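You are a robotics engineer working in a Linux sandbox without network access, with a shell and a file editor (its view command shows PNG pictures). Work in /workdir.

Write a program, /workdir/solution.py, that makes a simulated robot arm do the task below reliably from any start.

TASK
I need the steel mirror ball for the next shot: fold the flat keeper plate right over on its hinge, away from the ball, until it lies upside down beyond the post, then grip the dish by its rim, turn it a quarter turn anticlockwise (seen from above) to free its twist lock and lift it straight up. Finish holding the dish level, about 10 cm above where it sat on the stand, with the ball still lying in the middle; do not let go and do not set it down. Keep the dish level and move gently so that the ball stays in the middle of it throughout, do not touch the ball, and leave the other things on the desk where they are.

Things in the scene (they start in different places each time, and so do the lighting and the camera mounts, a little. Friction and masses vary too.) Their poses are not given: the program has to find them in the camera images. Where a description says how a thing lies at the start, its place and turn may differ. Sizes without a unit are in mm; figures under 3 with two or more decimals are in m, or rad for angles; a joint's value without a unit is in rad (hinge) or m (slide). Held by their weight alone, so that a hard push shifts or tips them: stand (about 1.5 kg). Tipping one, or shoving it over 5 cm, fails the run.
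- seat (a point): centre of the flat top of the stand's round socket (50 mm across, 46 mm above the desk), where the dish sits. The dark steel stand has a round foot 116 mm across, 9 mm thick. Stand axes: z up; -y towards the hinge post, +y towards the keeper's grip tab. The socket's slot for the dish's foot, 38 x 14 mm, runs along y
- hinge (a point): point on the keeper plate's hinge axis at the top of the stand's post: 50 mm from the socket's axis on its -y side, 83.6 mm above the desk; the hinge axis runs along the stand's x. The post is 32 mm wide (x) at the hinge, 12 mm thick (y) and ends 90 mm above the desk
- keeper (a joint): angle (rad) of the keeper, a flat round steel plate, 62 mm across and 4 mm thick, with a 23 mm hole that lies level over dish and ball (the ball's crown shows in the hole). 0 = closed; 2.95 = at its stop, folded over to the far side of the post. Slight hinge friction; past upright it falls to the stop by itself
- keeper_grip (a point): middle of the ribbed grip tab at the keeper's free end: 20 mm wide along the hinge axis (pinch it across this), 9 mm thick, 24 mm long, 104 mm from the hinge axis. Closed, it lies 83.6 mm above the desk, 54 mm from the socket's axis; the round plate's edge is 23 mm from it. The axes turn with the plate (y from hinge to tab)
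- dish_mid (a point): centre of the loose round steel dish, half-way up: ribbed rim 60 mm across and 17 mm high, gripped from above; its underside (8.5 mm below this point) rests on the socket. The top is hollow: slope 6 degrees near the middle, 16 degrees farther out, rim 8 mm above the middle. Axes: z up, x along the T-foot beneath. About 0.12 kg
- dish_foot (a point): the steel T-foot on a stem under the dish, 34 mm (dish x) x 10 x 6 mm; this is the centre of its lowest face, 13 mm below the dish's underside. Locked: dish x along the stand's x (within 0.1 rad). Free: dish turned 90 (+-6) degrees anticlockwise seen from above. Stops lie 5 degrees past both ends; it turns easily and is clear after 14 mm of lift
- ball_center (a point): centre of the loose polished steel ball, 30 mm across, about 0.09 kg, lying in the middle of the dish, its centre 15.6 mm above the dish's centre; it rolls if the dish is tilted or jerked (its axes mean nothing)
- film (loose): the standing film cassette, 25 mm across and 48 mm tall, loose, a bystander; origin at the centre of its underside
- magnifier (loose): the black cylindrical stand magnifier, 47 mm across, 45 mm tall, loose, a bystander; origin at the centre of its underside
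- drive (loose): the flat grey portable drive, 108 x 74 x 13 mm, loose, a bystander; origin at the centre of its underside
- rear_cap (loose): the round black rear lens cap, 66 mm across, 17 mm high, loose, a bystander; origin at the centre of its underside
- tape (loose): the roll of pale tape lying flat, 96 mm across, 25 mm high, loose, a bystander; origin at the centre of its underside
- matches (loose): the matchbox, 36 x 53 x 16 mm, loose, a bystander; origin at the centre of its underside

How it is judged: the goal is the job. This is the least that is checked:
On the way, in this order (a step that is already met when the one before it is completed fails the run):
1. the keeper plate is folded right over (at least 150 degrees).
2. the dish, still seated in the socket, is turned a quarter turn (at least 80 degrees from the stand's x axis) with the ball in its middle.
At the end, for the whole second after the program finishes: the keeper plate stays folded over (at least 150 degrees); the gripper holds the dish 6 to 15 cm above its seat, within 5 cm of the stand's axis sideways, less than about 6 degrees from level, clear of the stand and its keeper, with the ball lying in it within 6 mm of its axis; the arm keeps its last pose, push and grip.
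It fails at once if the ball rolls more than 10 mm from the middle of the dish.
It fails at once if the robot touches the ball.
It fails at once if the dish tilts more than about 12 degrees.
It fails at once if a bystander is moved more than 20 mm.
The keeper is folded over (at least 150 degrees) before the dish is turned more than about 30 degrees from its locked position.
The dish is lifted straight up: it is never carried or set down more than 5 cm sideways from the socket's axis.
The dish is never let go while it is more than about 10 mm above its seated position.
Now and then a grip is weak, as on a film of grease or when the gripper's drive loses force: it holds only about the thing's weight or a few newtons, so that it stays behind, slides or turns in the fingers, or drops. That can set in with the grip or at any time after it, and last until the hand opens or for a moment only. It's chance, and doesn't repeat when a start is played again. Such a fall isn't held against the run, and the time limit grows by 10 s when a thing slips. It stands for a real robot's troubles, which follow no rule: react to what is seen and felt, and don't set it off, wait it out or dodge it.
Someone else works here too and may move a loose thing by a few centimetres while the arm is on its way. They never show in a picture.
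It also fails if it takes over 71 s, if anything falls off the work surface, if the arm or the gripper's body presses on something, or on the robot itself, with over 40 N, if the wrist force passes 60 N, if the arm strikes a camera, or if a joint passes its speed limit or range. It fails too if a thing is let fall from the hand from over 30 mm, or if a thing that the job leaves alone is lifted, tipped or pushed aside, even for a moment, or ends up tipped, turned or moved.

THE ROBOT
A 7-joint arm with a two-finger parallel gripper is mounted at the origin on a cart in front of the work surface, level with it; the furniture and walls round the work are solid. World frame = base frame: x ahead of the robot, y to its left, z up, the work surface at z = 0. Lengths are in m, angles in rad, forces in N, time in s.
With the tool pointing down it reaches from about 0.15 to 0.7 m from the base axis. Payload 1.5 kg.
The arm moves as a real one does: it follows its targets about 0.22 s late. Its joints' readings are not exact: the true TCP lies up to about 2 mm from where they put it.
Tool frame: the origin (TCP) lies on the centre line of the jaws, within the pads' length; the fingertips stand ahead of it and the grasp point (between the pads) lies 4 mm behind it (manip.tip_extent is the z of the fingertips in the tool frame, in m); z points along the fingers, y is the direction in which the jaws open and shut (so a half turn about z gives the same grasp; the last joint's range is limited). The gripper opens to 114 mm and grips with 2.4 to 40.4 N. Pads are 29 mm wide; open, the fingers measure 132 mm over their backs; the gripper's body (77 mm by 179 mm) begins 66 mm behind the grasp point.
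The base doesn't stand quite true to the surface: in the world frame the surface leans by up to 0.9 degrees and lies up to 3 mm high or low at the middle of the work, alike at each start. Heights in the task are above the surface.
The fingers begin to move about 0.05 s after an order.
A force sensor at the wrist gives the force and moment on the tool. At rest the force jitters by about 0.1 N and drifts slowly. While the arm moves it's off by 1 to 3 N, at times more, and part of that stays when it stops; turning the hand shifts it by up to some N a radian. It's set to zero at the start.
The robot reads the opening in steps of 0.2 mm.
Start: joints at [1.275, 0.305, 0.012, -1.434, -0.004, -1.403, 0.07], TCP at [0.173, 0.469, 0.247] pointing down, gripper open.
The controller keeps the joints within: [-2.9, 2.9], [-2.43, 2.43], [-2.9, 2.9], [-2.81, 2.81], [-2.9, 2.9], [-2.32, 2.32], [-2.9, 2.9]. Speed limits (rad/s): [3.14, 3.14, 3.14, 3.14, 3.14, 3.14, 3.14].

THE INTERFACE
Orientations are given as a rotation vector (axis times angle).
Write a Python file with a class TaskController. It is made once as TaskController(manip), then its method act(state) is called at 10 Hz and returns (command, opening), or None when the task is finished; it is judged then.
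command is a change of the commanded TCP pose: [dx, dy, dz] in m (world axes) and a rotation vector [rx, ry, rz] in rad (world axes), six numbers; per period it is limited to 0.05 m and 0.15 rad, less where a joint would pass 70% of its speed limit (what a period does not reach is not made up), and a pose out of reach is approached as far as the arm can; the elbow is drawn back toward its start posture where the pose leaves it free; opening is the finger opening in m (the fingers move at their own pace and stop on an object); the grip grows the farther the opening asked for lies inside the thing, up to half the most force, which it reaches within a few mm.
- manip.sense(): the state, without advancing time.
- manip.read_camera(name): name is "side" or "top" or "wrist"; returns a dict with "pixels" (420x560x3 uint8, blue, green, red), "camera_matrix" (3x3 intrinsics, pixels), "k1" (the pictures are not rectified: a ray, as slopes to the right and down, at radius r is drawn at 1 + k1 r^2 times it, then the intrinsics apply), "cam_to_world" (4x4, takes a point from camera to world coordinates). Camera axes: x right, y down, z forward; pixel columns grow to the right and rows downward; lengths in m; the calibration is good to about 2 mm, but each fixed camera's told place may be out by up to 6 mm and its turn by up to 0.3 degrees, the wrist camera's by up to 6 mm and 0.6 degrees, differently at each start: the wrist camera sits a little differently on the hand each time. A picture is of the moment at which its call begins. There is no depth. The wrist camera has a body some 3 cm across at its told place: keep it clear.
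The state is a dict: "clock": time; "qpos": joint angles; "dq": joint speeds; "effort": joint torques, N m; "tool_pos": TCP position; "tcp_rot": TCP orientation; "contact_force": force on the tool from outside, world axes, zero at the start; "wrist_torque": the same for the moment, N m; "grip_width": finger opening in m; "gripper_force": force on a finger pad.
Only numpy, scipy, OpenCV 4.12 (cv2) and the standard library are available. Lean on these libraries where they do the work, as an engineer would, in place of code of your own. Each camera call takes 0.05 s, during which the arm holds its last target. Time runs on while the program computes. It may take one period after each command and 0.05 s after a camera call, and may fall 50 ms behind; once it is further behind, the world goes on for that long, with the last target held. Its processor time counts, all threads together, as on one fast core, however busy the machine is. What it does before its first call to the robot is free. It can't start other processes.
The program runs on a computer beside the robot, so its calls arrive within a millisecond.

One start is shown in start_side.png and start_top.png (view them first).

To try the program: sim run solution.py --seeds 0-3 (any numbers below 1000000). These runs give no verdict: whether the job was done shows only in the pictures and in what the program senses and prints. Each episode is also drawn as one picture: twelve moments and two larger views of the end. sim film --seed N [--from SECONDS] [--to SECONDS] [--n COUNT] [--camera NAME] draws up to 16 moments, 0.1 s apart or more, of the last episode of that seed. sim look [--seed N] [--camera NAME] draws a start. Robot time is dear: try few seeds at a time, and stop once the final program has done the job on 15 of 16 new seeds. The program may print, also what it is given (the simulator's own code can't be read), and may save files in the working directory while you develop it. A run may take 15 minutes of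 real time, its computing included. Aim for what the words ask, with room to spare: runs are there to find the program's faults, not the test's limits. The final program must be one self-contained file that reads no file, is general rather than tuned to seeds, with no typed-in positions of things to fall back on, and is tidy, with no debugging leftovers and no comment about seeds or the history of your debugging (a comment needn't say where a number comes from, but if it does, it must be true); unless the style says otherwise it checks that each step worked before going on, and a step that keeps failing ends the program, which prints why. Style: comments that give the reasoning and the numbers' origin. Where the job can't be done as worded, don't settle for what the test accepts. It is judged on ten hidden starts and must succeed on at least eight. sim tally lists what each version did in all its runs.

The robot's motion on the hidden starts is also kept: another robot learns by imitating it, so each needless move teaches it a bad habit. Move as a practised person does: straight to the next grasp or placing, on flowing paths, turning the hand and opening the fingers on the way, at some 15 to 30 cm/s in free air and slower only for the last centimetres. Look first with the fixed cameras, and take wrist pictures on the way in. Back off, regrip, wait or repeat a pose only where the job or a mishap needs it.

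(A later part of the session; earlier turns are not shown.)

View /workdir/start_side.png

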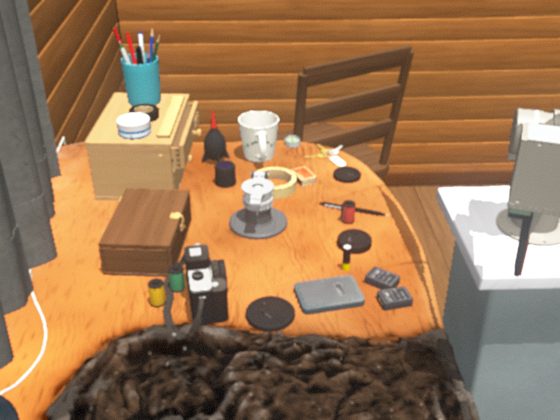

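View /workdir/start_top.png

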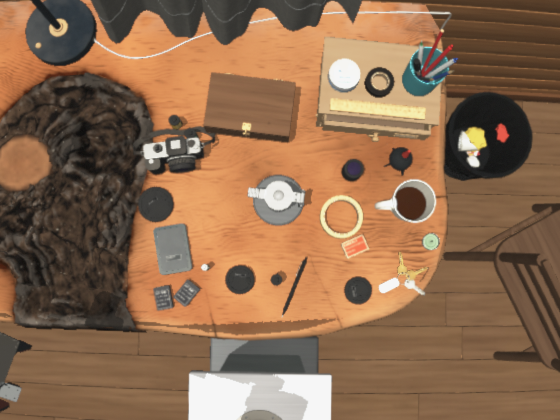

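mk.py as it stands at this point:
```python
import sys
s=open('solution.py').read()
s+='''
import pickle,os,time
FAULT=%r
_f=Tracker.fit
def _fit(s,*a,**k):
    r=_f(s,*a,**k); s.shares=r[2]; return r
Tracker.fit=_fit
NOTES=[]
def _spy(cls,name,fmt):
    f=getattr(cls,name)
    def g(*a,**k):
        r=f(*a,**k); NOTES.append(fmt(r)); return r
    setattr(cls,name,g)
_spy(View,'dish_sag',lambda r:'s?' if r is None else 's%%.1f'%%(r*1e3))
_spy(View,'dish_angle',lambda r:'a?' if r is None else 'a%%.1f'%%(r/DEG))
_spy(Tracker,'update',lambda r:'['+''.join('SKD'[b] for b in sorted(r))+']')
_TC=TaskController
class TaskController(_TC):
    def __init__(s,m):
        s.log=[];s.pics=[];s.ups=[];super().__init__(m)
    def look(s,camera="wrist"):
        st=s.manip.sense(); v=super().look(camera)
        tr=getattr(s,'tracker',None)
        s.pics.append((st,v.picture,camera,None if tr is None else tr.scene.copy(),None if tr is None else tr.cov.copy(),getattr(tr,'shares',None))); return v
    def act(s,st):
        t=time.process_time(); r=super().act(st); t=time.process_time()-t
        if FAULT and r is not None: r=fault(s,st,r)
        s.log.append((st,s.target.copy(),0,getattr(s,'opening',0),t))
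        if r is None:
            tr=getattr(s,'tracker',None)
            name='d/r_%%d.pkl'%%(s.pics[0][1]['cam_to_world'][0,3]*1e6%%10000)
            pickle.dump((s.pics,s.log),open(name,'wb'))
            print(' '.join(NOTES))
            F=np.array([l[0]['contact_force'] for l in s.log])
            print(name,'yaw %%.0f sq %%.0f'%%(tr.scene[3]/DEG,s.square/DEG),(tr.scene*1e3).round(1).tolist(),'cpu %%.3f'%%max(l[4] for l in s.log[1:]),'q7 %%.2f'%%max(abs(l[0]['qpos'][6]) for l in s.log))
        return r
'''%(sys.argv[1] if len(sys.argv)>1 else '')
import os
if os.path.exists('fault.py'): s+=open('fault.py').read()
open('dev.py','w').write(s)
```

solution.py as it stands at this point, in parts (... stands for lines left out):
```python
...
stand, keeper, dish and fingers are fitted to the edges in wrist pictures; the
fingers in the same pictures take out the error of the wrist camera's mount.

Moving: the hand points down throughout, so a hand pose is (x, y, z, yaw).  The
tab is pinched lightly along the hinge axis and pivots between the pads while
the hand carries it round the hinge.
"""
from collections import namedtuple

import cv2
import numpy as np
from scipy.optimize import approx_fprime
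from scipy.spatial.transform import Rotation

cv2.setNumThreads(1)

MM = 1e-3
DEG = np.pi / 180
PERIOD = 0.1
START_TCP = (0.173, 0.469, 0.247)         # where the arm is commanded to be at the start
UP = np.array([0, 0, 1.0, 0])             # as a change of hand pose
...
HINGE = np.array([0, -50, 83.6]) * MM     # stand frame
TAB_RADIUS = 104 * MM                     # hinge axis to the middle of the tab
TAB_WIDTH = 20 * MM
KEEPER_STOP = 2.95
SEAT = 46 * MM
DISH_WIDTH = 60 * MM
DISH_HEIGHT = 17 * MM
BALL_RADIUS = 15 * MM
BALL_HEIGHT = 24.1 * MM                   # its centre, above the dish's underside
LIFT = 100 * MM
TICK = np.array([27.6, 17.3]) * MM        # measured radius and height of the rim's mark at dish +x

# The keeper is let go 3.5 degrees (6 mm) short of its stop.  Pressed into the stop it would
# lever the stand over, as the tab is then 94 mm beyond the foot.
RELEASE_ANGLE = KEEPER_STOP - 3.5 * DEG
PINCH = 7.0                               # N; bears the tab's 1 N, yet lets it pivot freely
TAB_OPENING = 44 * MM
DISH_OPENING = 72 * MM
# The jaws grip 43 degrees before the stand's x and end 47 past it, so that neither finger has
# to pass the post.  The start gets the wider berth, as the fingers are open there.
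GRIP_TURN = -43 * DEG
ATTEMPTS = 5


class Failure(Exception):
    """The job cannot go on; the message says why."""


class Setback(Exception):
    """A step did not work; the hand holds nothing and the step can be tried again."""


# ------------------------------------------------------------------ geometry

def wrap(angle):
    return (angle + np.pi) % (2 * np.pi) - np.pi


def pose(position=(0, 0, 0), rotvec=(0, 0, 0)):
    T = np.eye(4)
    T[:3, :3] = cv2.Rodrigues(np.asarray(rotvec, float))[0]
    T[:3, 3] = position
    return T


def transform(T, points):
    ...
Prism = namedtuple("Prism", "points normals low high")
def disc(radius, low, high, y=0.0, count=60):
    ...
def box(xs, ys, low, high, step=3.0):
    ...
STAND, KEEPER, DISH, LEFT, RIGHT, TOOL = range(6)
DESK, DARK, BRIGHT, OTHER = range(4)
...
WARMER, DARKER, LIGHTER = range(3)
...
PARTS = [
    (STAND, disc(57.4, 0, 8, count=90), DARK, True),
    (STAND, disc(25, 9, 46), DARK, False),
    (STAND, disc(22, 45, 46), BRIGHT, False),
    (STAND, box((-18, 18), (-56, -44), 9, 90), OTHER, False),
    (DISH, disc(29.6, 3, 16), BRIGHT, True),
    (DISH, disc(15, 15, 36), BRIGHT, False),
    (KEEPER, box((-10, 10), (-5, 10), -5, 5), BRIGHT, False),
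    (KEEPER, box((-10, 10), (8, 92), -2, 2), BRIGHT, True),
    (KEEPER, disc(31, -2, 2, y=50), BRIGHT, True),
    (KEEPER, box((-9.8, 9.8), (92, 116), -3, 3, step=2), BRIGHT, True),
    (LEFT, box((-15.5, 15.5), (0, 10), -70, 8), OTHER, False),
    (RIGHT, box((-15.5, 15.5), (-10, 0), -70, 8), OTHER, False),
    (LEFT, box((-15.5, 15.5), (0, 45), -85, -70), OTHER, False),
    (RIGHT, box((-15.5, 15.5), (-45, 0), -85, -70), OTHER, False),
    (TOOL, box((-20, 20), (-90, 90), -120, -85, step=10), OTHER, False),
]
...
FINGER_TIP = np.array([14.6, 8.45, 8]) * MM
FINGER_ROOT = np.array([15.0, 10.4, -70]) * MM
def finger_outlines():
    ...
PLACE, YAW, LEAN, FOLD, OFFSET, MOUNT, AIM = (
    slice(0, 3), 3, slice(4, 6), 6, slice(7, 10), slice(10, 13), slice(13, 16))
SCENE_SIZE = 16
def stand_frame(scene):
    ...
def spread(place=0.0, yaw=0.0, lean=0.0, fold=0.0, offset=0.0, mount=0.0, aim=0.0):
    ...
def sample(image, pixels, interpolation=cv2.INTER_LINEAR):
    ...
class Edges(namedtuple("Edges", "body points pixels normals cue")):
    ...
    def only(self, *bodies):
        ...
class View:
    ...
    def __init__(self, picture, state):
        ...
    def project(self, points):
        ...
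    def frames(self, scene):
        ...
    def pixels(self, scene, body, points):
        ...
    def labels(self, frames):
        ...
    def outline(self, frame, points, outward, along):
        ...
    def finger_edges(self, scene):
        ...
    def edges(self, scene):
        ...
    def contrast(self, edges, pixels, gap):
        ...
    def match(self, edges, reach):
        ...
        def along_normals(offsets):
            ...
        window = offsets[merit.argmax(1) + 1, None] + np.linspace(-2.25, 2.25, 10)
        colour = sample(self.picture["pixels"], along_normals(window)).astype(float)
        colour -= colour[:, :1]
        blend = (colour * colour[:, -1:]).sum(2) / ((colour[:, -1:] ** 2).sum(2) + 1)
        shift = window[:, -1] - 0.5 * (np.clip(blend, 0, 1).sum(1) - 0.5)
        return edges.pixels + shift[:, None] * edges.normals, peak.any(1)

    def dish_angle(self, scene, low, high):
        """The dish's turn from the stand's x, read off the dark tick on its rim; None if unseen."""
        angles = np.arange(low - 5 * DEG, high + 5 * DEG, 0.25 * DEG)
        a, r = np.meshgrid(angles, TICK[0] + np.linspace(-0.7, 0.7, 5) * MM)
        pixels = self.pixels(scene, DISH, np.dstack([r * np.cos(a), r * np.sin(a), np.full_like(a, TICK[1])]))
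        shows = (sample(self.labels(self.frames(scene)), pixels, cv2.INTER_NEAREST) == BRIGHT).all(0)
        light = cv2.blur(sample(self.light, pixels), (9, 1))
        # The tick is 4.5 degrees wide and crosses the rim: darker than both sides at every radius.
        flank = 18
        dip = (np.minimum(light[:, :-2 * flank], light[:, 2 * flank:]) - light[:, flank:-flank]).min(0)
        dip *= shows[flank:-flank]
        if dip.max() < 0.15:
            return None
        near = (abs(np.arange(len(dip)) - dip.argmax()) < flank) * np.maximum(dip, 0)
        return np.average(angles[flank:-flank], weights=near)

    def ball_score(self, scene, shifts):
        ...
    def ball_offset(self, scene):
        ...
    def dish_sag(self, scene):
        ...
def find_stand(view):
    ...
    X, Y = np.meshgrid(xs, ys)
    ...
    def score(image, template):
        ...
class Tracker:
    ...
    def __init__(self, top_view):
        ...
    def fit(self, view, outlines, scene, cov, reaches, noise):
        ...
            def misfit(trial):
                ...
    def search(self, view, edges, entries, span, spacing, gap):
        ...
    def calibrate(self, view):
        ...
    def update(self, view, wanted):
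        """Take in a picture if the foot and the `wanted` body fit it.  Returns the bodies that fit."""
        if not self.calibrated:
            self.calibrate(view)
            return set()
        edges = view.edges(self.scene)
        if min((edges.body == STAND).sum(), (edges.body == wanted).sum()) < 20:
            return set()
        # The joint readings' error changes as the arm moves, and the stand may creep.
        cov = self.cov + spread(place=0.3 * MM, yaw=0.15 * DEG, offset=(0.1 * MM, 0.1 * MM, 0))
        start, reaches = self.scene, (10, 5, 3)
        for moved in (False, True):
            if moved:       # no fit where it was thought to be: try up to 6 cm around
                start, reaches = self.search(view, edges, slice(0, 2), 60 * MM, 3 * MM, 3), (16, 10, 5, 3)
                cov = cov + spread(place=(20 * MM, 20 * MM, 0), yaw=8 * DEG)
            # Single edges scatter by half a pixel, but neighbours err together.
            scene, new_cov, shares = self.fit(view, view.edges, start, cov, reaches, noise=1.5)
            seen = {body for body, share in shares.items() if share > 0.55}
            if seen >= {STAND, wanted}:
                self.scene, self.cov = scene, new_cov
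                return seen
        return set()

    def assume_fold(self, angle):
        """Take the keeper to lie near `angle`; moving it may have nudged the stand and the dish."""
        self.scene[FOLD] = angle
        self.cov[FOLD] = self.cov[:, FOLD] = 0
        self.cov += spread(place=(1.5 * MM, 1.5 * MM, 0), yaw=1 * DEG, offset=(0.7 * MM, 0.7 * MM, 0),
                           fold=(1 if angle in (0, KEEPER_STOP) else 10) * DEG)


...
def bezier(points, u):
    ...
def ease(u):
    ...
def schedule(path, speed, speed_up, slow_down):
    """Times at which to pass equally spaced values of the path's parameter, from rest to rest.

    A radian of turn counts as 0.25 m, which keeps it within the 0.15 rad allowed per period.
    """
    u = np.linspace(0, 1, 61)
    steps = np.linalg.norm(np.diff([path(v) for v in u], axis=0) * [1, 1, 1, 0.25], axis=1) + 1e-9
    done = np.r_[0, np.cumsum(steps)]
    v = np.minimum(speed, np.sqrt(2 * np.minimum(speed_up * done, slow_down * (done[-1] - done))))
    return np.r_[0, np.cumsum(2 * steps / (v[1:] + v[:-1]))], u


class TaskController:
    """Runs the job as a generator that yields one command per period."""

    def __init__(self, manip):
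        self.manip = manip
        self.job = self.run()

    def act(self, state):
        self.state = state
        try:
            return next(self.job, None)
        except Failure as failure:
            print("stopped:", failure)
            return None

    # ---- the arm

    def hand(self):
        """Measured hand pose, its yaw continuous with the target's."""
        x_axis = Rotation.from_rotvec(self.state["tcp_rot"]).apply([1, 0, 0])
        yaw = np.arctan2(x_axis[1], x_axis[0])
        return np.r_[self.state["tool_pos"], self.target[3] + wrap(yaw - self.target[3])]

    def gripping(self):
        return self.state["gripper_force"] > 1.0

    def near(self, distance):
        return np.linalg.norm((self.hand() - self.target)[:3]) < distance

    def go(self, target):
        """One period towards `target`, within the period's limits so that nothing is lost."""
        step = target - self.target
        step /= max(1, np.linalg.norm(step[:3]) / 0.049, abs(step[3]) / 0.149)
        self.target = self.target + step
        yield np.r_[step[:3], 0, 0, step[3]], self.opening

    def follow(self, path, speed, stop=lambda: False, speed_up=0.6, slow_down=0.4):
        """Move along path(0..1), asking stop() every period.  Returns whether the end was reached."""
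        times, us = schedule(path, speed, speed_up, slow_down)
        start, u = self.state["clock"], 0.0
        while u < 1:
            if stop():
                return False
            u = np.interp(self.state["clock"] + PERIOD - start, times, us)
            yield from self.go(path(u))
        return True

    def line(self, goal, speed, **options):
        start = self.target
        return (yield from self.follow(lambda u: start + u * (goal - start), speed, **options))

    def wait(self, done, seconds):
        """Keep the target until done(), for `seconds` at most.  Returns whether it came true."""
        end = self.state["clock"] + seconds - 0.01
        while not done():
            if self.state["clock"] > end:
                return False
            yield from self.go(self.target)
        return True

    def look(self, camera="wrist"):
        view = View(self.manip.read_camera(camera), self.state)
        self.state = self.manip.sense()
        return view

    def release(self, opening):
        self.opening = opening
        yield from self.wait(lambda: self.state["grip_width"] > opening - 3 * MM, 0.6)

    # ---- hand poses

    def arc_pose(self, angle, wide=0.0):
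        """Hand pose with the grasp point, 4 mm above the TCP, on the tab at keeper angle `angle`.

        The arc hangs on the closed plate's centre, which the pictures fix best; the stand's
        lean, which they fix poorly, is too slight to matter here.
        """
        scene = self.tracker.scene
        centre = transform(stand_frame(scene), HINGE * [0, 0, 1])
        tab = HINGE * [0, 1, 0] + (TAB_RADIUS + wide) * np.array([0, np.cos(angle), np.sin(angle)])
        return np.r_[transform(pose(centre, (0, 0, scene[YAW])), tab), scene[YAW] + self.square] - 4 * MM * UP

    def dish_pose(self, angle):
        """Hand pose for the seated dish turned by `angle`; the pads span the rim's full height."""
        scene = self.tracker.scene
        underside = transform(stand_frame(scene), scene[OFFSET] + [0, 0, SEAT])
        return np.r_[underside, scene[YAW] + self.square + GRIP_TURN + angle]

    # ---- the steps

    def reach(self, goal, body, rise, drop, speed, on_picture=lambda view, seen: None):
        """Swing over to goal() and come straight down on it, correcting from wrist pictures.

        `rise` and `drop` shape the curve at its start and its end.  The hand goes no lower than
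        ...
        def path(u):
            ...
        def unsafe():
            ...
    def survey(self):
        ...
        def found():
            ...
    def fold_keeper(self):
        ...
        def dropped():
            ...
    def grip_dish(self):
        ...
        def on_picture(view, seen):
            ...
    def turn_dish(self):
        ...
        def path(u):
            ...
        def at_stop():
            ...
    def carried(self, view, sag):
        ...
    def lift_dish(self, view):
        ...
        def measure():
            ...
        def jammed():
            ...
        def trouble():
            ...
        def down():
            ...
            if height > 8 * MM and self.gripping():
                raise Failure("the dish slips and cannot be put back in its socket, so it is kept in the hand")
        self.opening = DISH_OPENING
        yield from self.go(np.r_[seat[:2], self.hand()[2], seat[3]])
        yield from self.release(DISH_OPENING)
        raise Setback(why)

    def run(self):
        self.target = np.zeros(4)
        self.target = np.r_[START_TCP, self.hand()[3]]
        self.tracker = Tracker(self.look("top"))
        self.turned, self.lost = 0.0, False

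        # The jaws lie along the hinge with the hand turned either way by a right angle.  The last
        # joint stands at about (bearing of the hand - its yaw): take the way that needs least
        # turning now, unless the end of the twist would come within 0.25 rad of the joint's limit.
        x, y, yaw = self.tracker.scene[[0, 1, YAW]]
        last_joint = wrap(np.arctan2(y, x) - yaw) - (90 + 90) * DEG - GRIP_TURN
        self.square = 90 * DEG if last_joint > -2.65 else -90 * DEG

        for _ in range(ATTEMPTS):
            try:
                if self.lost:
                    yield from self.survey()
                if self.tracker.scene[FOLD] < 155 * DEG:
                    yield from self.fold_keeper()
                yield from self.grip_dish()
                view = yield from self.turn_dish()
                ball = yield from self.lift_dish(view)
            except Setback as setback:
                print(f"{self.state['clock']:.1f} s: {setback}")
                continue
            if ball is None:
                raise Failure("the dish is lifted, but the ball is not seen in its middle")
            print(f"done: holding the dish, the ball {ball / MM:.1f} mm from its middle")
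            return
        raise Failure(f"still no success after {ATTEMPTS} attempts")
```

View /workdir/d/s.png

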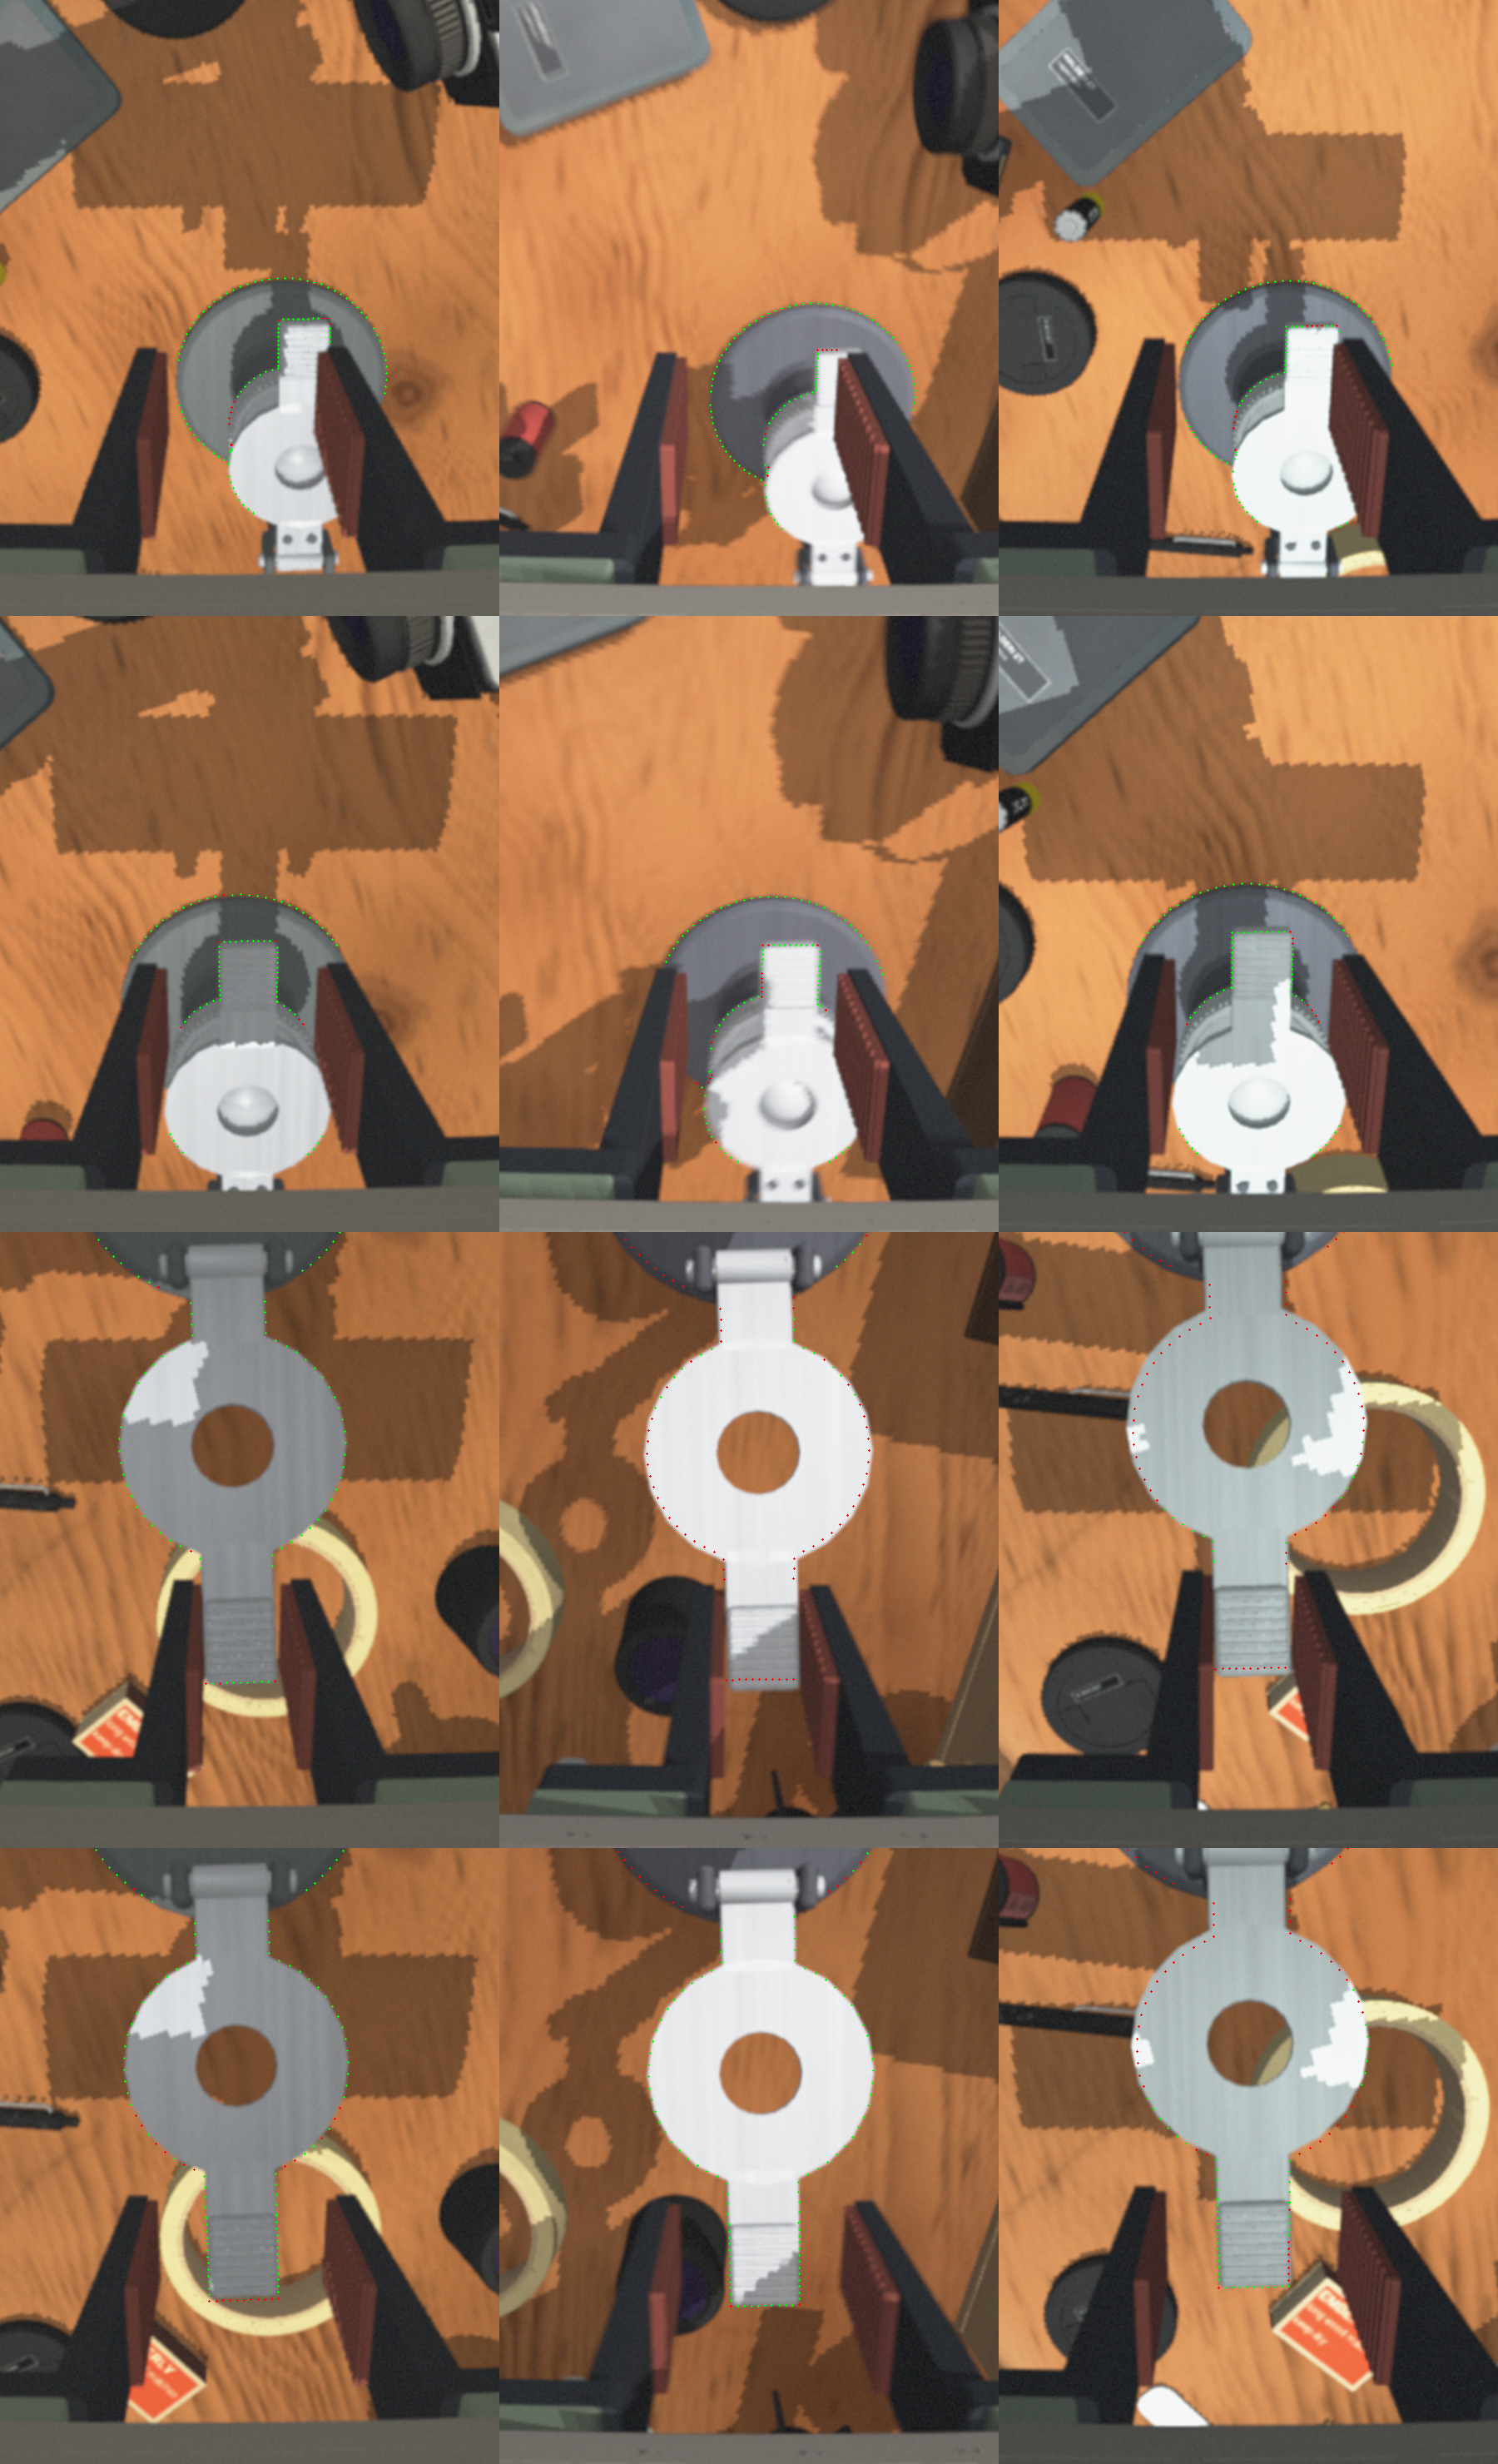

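```bash
cd /workdir; python3 - <<'E'
s=open('solution.py').read()
def rep(a,b):
    global s
    assert s.count(a)==1,a
    s=s.replace(a,b)
rep('''Returns the bodies that fit."""
        if not self.calibrated:
            self.calibrate(view)
            return set()''','''

        Returns the share of the wanted body's outline that fits, 0 if the picture was of no use.
        """
        if not self.calibrated:
            self.calibrate(view)
            return 0''')
rep("body fit it.  \n","body fit it.\n")
rep('''.sum()) < 20:
            return set()''','''.sum()) < 20:
            return 0''')
rep('''            seen = {body for body, share in shares.items() if share > 0.55}
            if seen >= {STAND, wanted}:
                self.scene, self.cov = scene, new_cov
                return seen
        return set()''','''            if min(shares.get(STAND, 0), shares.get(wanted, 0)) > 0.55:
                self.scene, self.cov = scene, new_cov
                return shares[wanted]
        return 0''')
rep('''        self.scene[FOLD] = angle
        self.cov[FOLD] = self.cov[:, FOLD] = 0
''','''        self.scene, self.cov = self.scene.copy(), self.cov.copy()
        self.scene[FOLD] = angle
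        self.cov[FOLD] = self.cov[:, FOLD] = 0
''')
rep("from collections import namedtuple\n","from collections import namedtuple\nfrom copy import copy\n")
a=s.index("    def gripping(");b=s.index("    def near(")
s=s[:a]+s[b:]
a=s.index("    # ---- the steps");b=s.index("    def run(self)")
s=s[:a]+'''    def carried(self, view, sag=0.0):
        """The scene with the dish in the hand, `sag` lower than it was gripped."""
        scene = self.tracker.scene.copy()
        underside = view.tool[:3, 3] - sag * UP[:3]
        scene[OFFSET] = transform(np.linalg.inv(stand_frame(scene)), underside) - [0, 0, SEAT]
        return scene

    # ---- the steps

    def reach(self, goal, body, rise, drop, speed):
        """Swing over to goal() and come straight down on it, correcting from wrist pictures.

        `rise` and `drop` shape the curve at its start and its end.  The hand comes no closer
        than 4 cm unless `body` has been seen there.  Returns the pictures that showed it.
        """
        start, aim = self.target, goal()
        sightings, next_look = [], 0.0

        def path(u):
            point = bezier([start, start + rise * UP, aim + drop * UP, aim + 0.6 * drop * UP, aim], u)
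            point[3] = start[3] + (aim[3] - start[3]) * ease(u / 0.8)
            return point

        def unsafe():
            nonlocal aim, next_look
            in_sight = np.linalg.norm((self.hand() - aim)[:3]) < 0.2
            fingers_still = abs(self.state["grip_width"] - self.opening) < 0.5 * MM
            if (in_sight if self.tracker.calibrated else fingers_still) and self.state["clock"] >= next_look:
                next_look = self.state["clock"] + 0.2
                view = self.look()
                if self.tracker.update(view, body):
                    sightings.append((view, self.tracker.scene))
            # A large correction is spread over several periods, and is too late in the last 4 cm.
            change = goal() - aim
            aim = aim + change / max(1, np.linalg.norm(change[:3]) / 0.012)
            close = np.linalg.norm((self.target - aim)[:3]) < 0.04
            return close and (not sightings or np.linalg.norm(change[:2]) > 0.008)

        if not (yield from self.follow(path, speed, unsafe, slow_down=0.25)):
            raise Lost(f"the {'keeper' if body == KEEPER else 'dish'} is not where it was expected")
        # The fingers take 0.3 s to close, in which the hand settles its last millimetres.
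        if not (yield from self.wait(lambda: self.near(4 * MM), 1.0)):
            raise Lost("something is in the hand's way")
        return sightings

    def find_keeper(self):
        """See how the keeper lies: at either end, or held about upright by its hinge's friction."""
        view = self.look()
        for angles in ((0, KEEPER_STOP), (80 * DEG, 100 * DEG)):
            trials = [copy(self.tracker) for _ in angles]
            for trial, angle in zip(trials, angles):
                trial.assume_fold(angle)
            shares = [trial.update(view, KEEPER) for trial in trials]
            if max(shares) > 0:
                self.tracker = trials[np.argmax(shares)]
                return True
        return False

    def survey(self, from_here):
        """Get the bearings after a mishap, if need be from above the hinge, which shows it all."""
        if from_here and self.find_keeper():
            return
        start, above = self.target, self.arc_pose(np.pi / 2) + 0.05 * UP
        corner = np.r_[start[:2], above[2], start[3]]

        def calibrate():
            if not self.tracker.calibrated:
                self.tracker.calibrate(self.look())

        yield from self.follow(lambda u: bezier([start, corner, corner, above], u), 0.22, calibrate)
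        yield from self.wait(lambda: self.near(10 * MM), 0.5)
        if not self.find_keeper():
            raise Lost("the stand is not to be seen from the wrist")

    def fold_keeper(self):
        def tab():
            return self.arc_pose(self.tracker.scene[FOLD])

        def pinched():
            """Keeps the pinch at its force; false once there is nothing between the pads."""
            force = self.state["gripper_force"]
            if force < 0.3:
                return False
            # The force rises by some 30 N per mm asked for inside the tab.
            self.opening = np.clip(self.opening + (force - PINCH) * 0.015 * MM,
                                   TAB_WIDTH - 1.5 * MM, TAB_WIDTH + 0.3 * MM)
            return True

        self.opening = TAB_OPENING
        away = np.linalg.norm((self.target - tab())[:2])
        yield from self.reach(tab, KEEPER, rise=0.0 if away > 0.25 else min(away, 0.07),
                              drop=min(2 * away, 0.14), speed=0.28)
        self.opening = TAB_WIDTH - 0.5 * MM
        if not (yield from self.wait(lambda: self.state["gripper_force"] > PINCH / 2, 0.8)):
            yield from self.release(TAB_OPENING)
            raise Setback("the fingers got no hold of the tab")

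        first = self.tracker.scene[FOLD]

        def arc(u):
            # The lagging arm cuts the curve by some 2.5 mm at full speed, so aim that much wider.
            return self.arc_pose(first + u * (RELEASE_ANGLE - first), 2.5 * MM * np.sin(np.pi * u))

        if (yield from self.follow(arc, 0.18, lambda: not pinched(), speed_up=0.4)):
            yield from self.wait(lambda: not pinched() or self.near(3 * MM), 0.5)
        # The tab still between the pads out here proves the fold.  If it is gone, the fingers must
        # open at once, or they would come down on the fallen keeper.
        if not pinched():
            yield from self.release(TAB_OPENING)
            raise Lost("the tab slipped out of the fingers", from_here=True)
        self.opening = DISH_OPENING
        yield from self.wait(lambda: self.state["grip_width"] > TAB_WIDTH + 1 * MM, 0.5)
        self.tracker.assume_fold(KEEPER_STOP)

    def firm(self):
        """Whether the drive gives at least half of the 20 N with which it should grip the dish."""
        return self.state["gripper_force"] > 10

    def dish_gone(self):
        return self.state["grip_width"] < DISH_SQUEEZE + 1 * MM

    def grip_dish(self):
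        """Come down round the dish and close on its rim, noting from the tick how it is turned."""
        self.opening = DISH_OPENING
        away = np.linalg.norm((self.target - self.dish_pose(0))[:2])
        angle = np.clip(self.turned, 0, 90 * DEG)
        sightings = yield from self.reach(lambda: self.dish_pose(angle), DISH, rise=min(away, 0.07),
                                          drop=min(2 * away, 0.14), speed=0.22)
        self.opening = DISH_SQUEEZE
        yield from self.go(self.target)
        readings = [view.dish_angle(scene, self.turned, anywhere=angle > 0) for view, scene in sightings[-3:]]
        readings = [reading for reading in readings if reading is not None]
        if readings:
            self.turned = np.median(readings)
        if not (yield from self.wait(self.firm, 0.7)) or abs(self.state["grip_width"] - DISH_WIDTH) > 2.5 * MM:
            yield from self.release(DISH_OPENING)
            raise Setback("the fingers got no firm hold of the rim")

    def turn_dish(self):
        """Turn the dish to the middle of its free range.  Returns a picture of it there."""
        start, torque = self.target, self.state["wrist_torque"][2]
        end = self.hand()[3] + 90 * DEG - self.turned
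        # Having come down, the arm would lean on the socket with some 12 N, and letting that go
        # at the lift jolts the ball.  It takes a target about 4 mm higher to unload it.
        relief = 2.5 * MM

        def path(u):
            return np.r_[start[:2], start[2] + relief, start[3] + u * (end - start[3])]

        def at_stop():
            nonlocal relief
            relief = np.clip(relief + (self.state["contact_force"][2] - 1) * 0.06 * MM, -1 * MM, 6 * MM)
            # It turns easily; 0.25 N m means a stop, and not much more would spin the stand.
            return abs(self.state["wrist_torque"][2] - torque) > 0.25

        if not (yield from self.follow(path, 0.3, at_stop)):
            yield from self.go(np.r_[self.target[:3], self.hand()[3]])
        yield from self.wait(lambda: abs(self.hand()[3] - self.target[3]) < 2 * DEG, 0.6)
        to_come = self.target[3] - self.hand()[3]
        view = self.look()
        self.turned = 90 * DEG + self.target[3] - end
        reading = view.dish_angle(self.carried(view), self.turned, anywhere=True)
        if reading is not None:
            self.turned = reading + to_come
        if abs(self.turned - 90 * DEG) > 4 * DEG:             # it is free within 6 degrees
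            yield from self.release(DISH_OPENING)
            raise Setback(f"the dish stands at {self.turned / DEG:.0f} degrees instead of 90")
        if not self.firm():
            yield from self.release(DISH_OPENING)
            raise Setback("the grip on the dish has gone weak")
        return view

    def lift_dish(self, view):
        """Lift straight up, watching in every period that the dish comes along.

        Returns the ball's distance from the middle of the dish at the end, None if it is not there.
        """
        seat = np.r_[self.target[:2], self.hand()[2], self.target[3]]
        zero = view.dish_sag(self.carried(view)) or 0.0
        slip = accepted = height = 0.0      # of the dish: down the pads, and above its seat

        def measure():
            nonlocal view, slip, height
            view = self.look()
            slip += view.dish_sag(self.carried(view, zero + slip)) or 0.0
            height = view.tool[2, 3] - seat[2] - slip

        def jammed():
            return self.state["contact_force"][2] < -9        # dish and ball weigh 2 N, the stand 15

        def trouble():
            measure()
            return slip - accepted > 4 * MM or jammed() or not self.firm()

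        def seated():
            measure()
            return height < 2 * MM or self.state["contact_force"][2] > 6 or self.dish_gone()

        while True:
            # A slow start, while the foot is in the slot.
            if (yield from self.line(seat + (LIFT + slip) * UP, 0.15, stop=trouble, speed_up=0.15, slow_down=0.3)):
                if not (yield from self.wait(trouble, 0.4)):
                    return view.ball_offset(self.carried(view, zero + slip))
            if jammed() or height < 6 * MM or self.dish_gone():
                break
            # It gave way in the air.  If it has caught again with enough of the rim in the pads,
            # carrying on is safer than threading its foot back into the slot.
            before = slip
            yield from self.go(self.target)
            measure()
            if slip - before > 1 * MM or slip > 12 * MM or not self.firm():
                break
            accepted = slip

        why = "the dish is still locked" if jammed() else "the grip on the dish gave way"
        if height >= 6 * MM and not self.dish_gone():
            if (yield from self.line(seat + slip * UP, 0.15, stop=seated)):
                yield from self.wait(seated, 0.6)
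            if height > 8 * MM and not self.dish_gone():
                yield from self.go(np.r_[seat[:2], self.hand()[2] + 2 * MM, seat[3]])
                raise Failure("the dish slips and will not go back in its socket, so it is kept in the hand")
        self.opening = DISH_OPENING
        yield from self.go(np.r_[seat[:2], self.hand()[2], seat[3]])
        yield from self.release(DISH_OPENING)
        raise Setback(why)

'''+s[b:]
rep('''        self.turned, self.lost = 0.0, False
''','''        self.turned = 0.0                   # the dish's angle from the stand's x
''')
rep('''        for _ in range(ATTEMPTS):
            try:
                if self.lost:
                    yield from self.survey()
''','''        last = None
        for _ in range(ATTEMPTS):
            try:
                if isinstance(last, Lost):
                    yield from self.survey(last.from_here)
''')
rep('''s: {setback}")
''','''s: {setback}")
                last = setback
''')
rep('''f"still no success after {ATTEMPTS} attempts"''','''f"{last}, in the last of {ATTEMPTS} attempts"''')
rep('''can be tried again."""
''','''can be tried again."""


class Lost(Setback):
    """A setback after which the stand and its keeper have to be found again."""

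    def __init__(self, message, from_here=False):
        super().__init__(message)
        self.from_here = from_here          # whether a look from where the hand is may do
''')
rep("DISH_OPENING = 72 * MM\n","DISH_OPENING = 72 * MM\nDISH_SQUEEZE = DISH_WIDTH - 4 * MM        # far enough inside the rim for the full grip\n")
a=s.index("    def dish_angle(");b=s.index("        a, r = np.meshgrid")
s=s[:a]+'''    def dish_angle(self, scene, expected, anywhere):
        """The dish's turn from the stand's x, read off the dark tick on its rim; None if unseen.

        The tick is sought near `expected`, then, if `anywhere`, over the whole of the dish's travel.
        """
        angle = self.tick(scene, expected - 10 * DEG, expected + 10 * DEG)
        return self.tick(scene, -8 * DEG, 98 * DEG) if angle is None and anywhere else angle

    def tick(self, scene, low, high):
        angles = np.arange(low - 5 * DEG, high + 5 * DEG, 0.25 * DEG)
'''+s[b:]
open('solution.py','w').write(s)
s=open('mk.py').read()
s=s.replace("""lambda r:'['+''.join('SKD'[b] for b in sorted(r))+']'""","lambda r:'[%%.2f]'%%r")
s=s.replace("t=time.process_time(); r=","real=st; st=s.fake(st); t=time.process_time(); r=").replace("fault(s,st,r)","fault(s,real,r)").replace("s.log.append((st,","s.log.append((real,")
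s=s.replace("    def act(s,st):","""    faking=False
    def fake(s,st): return {**st,'gripper_force':20.,'grip_width':.0594} if s.faking else st
    def act(s,st):""").replace("v=super().look(camera)","v=super().look(camera); s.state=s.fake(s.state)")
open('mk.py','w').write(s)
E
cat > fault.py <<'E'
F={}
def fault(s,st,r):
    c,o=r; t=st['clock']; z=st['tool_pos'][2]; w=st['grip_width']; fold=s.tracker.scene[FOLD]
    def start(k): F[k]=t; NOTES.append('<%s %.1f>'%(k,t))
    for k in FAULT.split(','):
        if k=='moved' and k not in F and t>1.0:
            start(k); s.tracker.scene=s.tracker.scene+np.r_[.03,-.025,0,.15,np.zeros(12)]
        if k in('early','late'):
            if k not in F and o<.021 and st['gripper_force']>3:
                d=st['tool_pos']-s.arc_pose(np.pi/2)[:3]
                if (k=='early' and z>.125) or (k=='late' and z>.15 and d[1]<-.035): start(k)
            if k in F and t<F[k]+.25: o=max(o,.023)
        if k in('noturn','stay'):
            if k not in F and fold>2 and st['gripper_force']>10 and w>.05:
                a=(s.hand()[3]-s.tracker.scene[YAW]-s.square)/DEG
                if (k=='noturn' and a>-15) or (k=='stay' and a>44): start(k); F['on']=True
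        if k=='air' and k not in F and fold>2 and st['gripper_force']>10 and w>.05 and z>.075:
            start(k); F['air_on']=True
    if F.get('air_on'):
        if o>.06: F['air_on']=False
        s.fake=(lambda st:{**st,'gripper_force':2.}) if F['air_on'] else (lambda st:TaskController.fake(s,st))
    if F.get('on'):
        if o>.06: F['on']=False
        else: o=.0615
        s.faking=F['on']
    return c,o
E
python3 mk.py moved,early,noturn; sim run dev.py --seeds 14-15;  python3 mk.py late,stay; sim run dev.py --seeds 16-17; python3 mk.py air; sim run dev.py --seeds 18
```

```text
seed 14: ran (22.84 s, 0.24 s of it while the program computed)
  peaks (forces smoothed over 0.04 s; joint_speed as a share of its limit): {'wrist_N': 8.0, 'joint_speed': 0.35}
  printed:
    5.9 s: the tab slipped out of the fingers
    17.0 s: the grip on the dish gave way
    done: holding the dish, the ball 0.5 mm from its middle
    [0.00] [0.00] <moved 1.1> [0.00] [0.86] [0.99] [1.00] [1.00] [0.96] [0.96] <early 5.5> [0.00] [0.00] [0.00] [0.00] [1.00] [0.00] [0.97] [0.97] [0.99] [0.99] [0.98] [0.99] [0.96] [0.00] [0.00] [0.00] [0.00] [0.88] [0.88] [0.91] [0.86] [0.93] a5.0 a5.0 a5.0 <noturn 15.3> a? s1.0 s0.8 s2.3 s2.5 [0.71] [0.74] [0.78] a41.4 a41.7 a41.9 a? s-1.2 s0.0 s0.8 s-0.5 s0.0 s0.2 s0.0 s0.0 s0.0 s0.0 s-0.2 s0.2 s0.2 s-0.2 s0.0
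    d/r_1049.pkl yaw 15 sq -90 [524.7, -36.1, -1.0, 255.5, 4.6, 6.1, 2954.4, 0.3, -0.4, 0.0, -1.5, -4.0, 0.9, -3.5, 4.9, 7.2] cpu 0.911 q7 2.01
seed 15: ran (27.64 s, 0.39 s of it while the program computed)
  peaks (forces smoothed over 0.04 s; joint_speed as a share of its limit): {'wrist_N': 6.08, 'joint_speed': 0.4}
  printed:
    2.5 s: the keeper is not where it was expected
    7.6 s: the tab slipped out of the fingers
    18.4 s: the dish stands at 27 degrees instead of 90
    18.4 s: the dish is not where it was expected
    done: holding the dish, the ball 0.5 mm from its middle
    [0.00] [0.00] <moved 1.1> [0.00] [0.00] [0.00] [0.00] [0.95] [0.88] [0.00] [0.91] [0.91] [0.67] [0.75] [0.91] [0.75] [0.76] <early 7.2> [0.00] [0.00] [0.00] [0.00] [0.87] [0.00] [0.89] [0.90] [0.78] [0.74] [0.85] [0.80] [0.71] [0.00] [0.00] [1.00] [0.78] [0.77] [0.93] [0.63] [0.70] [0.73] a? a-1.2 a-1.2 <noturn 16.9> a26.0 [0.00] [0.00] [0.91] [0.87] [0.88] [0.84] [0.70] [0.58] [0.66] [0.72] a34.6 a34.5 a34.0 a87.9 s-2.5 s0.0 s0.0 s0.0 s0.0 s-0.2 s-0.2 s0.5 s-0.5 s0.5 s0.0 s0.0 s0.0 s0.0 s0.0
    d/r_4804.pkl yaw -20 sq 90 [459.2, -16.5, -2.8, -348.7, 4.5, 7.5, 2928.0, 0.5, -2.7, 0.1, 5.8, -1.1, 4.8, -0.1, 1.1, 4.3] cpu 0.888 q7 1.96
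seed 14 drawn, picture: /workdir/pics/film_21_14.png
seed 15 drawn, picture: /workdir/pics/film_21_15.png
2 run
seed 16: ran (18.04 s, 0.09 s of it while the program computed)
  peaks (forces smoothed over 0.04 s; joint_speed as a share of its limit): {'wrist_N': 8.18, 'joint_speed': 0.34}
  printed:
    6.9 s: the tab slipped out of the fingers
    13.7 s: the grip on the dish gave way
    done: holding the dish, the ball 0.0 mm from its middle
    [0.00] [0.00] [0.00] [0.97] [1.00] [1.00] [0.99] [0.98] [0.92] <late 6.4> [0.00] [0.00] [0.00] [0.00] [0.00] [0.99] [0.93] [0.96] [0.95] [0.87] [0.86] [0.88] [0.91] [0.95] [0.98] a1.9 a2.2 a2.3 a88.7 s-0.8 s0.0 s0.0 <stay 13.1> s3.8 s3.8 [0.81] [0.93] a90.5 a90.3 a91.1 s-1.8 s0.2 s0.0 s0.0 s0.0 s0.0 s0.0 s0.2 s-0.2 s0.0 s0.0 s0.0 s0.0 s0.2 s-0.2
    d/r_9019.pkl yaw 23 sq -90 [571.2, -63.5, -0.6, 394.2, 8.0, 11.3, 2946.8, -0.3, 0.9, 0.1, 1.5, -5.0, 3.1, -2.0, -0.1, 1.5] cpu 0.478 q7 1.84
seed 17: ran (15.85 s)
  peaks (forces smoothed over 0.04 s; joint_speed as a share of its limit): {'wrist_N': 8.19, 'joint_speed': 0.34}
  printed:
    5.8 s: the tab slipped out of the fingers
    11.4 s: the grip on the dish gave way
    done: holding the dish, the ball 0.0 mm from its middle
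    [0.00] [0.00] [0.00] [0.62] [0.80] [0.87] [0.95] [0.92] <late 5.3> [0.00] [0.74] [0.96] [0.96] [0.85] [1.00] [0.98] [0.88] [0.82] [0.89] [0.93] a1.7 a1.7 a1.7 a89.1 s-1.0 s0.2 <stay 10.7> s1.8 s2.0 s5.2 [0.62] [0.70] a91.4 a91.0 a90.4 s-0.2 s0.0 s0.0 s0.0 s0.0 s0.0 s0.0 s0.0 s0.0 s0.0 s0.0 s0.0 s0.0 s0.0 s0.0
    d/r_1949.pkl yaw -4 sq 90 [586.3, 4.4, -2.0, -72.4, 5.8, 7.4, 2935.9, -0.2, -0.2, 0.0, 2.2, 0.6, 5.8, -5.7, -5.7, -1.9] cpu 0.208 q7 2.18
seed 16 drawn, picture: /workdir/pics/film_23_16.png
seed 17 drawn, picture: /workdir/pics/film_23_17.png
2 run
seed 18: ran (19.0 s)
  peaks (forces smoothed over 0.04 s; joint_speed as a share of its limit): {'wrist_N': 9.5, 'joint_speed': 0.34}
  printed:
    14.4 s: the grip on the dish gave way
    done: holding the dish, the ball 0.0 mm from its middle
    [0.00] [0.00] [0.00] [0.95] [0.92] [0.99] [0.99] [0.96] [0.96] [0.00] [0.00] [0.00] [0.58] [0.78] [0.82] [0.89] [0.91] [0.91] a5.6 a5.8 a6.0 a88.5 s-1.5 s-0.2 s0.0 s0.2 s0.0 s0.0 s0.0 s-0.2 <air 12.6> s0.0 s0.0 s0.2 s0.0 s0.0 s1.2 s-2.0 s0.0 s1.2 s-1.2 s0.8 [0.86] [0.87] [0.81] a90.6 a91.4 a91.2 a90.1 s-2.0 s0.0 s0.0 s0.0 s0.2 s0.0 s-0.2 s0.0 s0.2 s0.0 s0.0 s-0.2 s0.0 s0.2 s-0.2
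    d/r_6024.pkl yaw 24 sq -90 [516.2, 2.5, -0.7, 427.1, 6.2, 6.6, 2950.3, -0.4, -0.1, 0.1, -0.7, -5.8, 4.0, -3.2, 0.6, -1.9] cpu 0.122 q7 1.90
seed 18 drawn, picture: /workdir/pics/film_24_18.png
1 run
```

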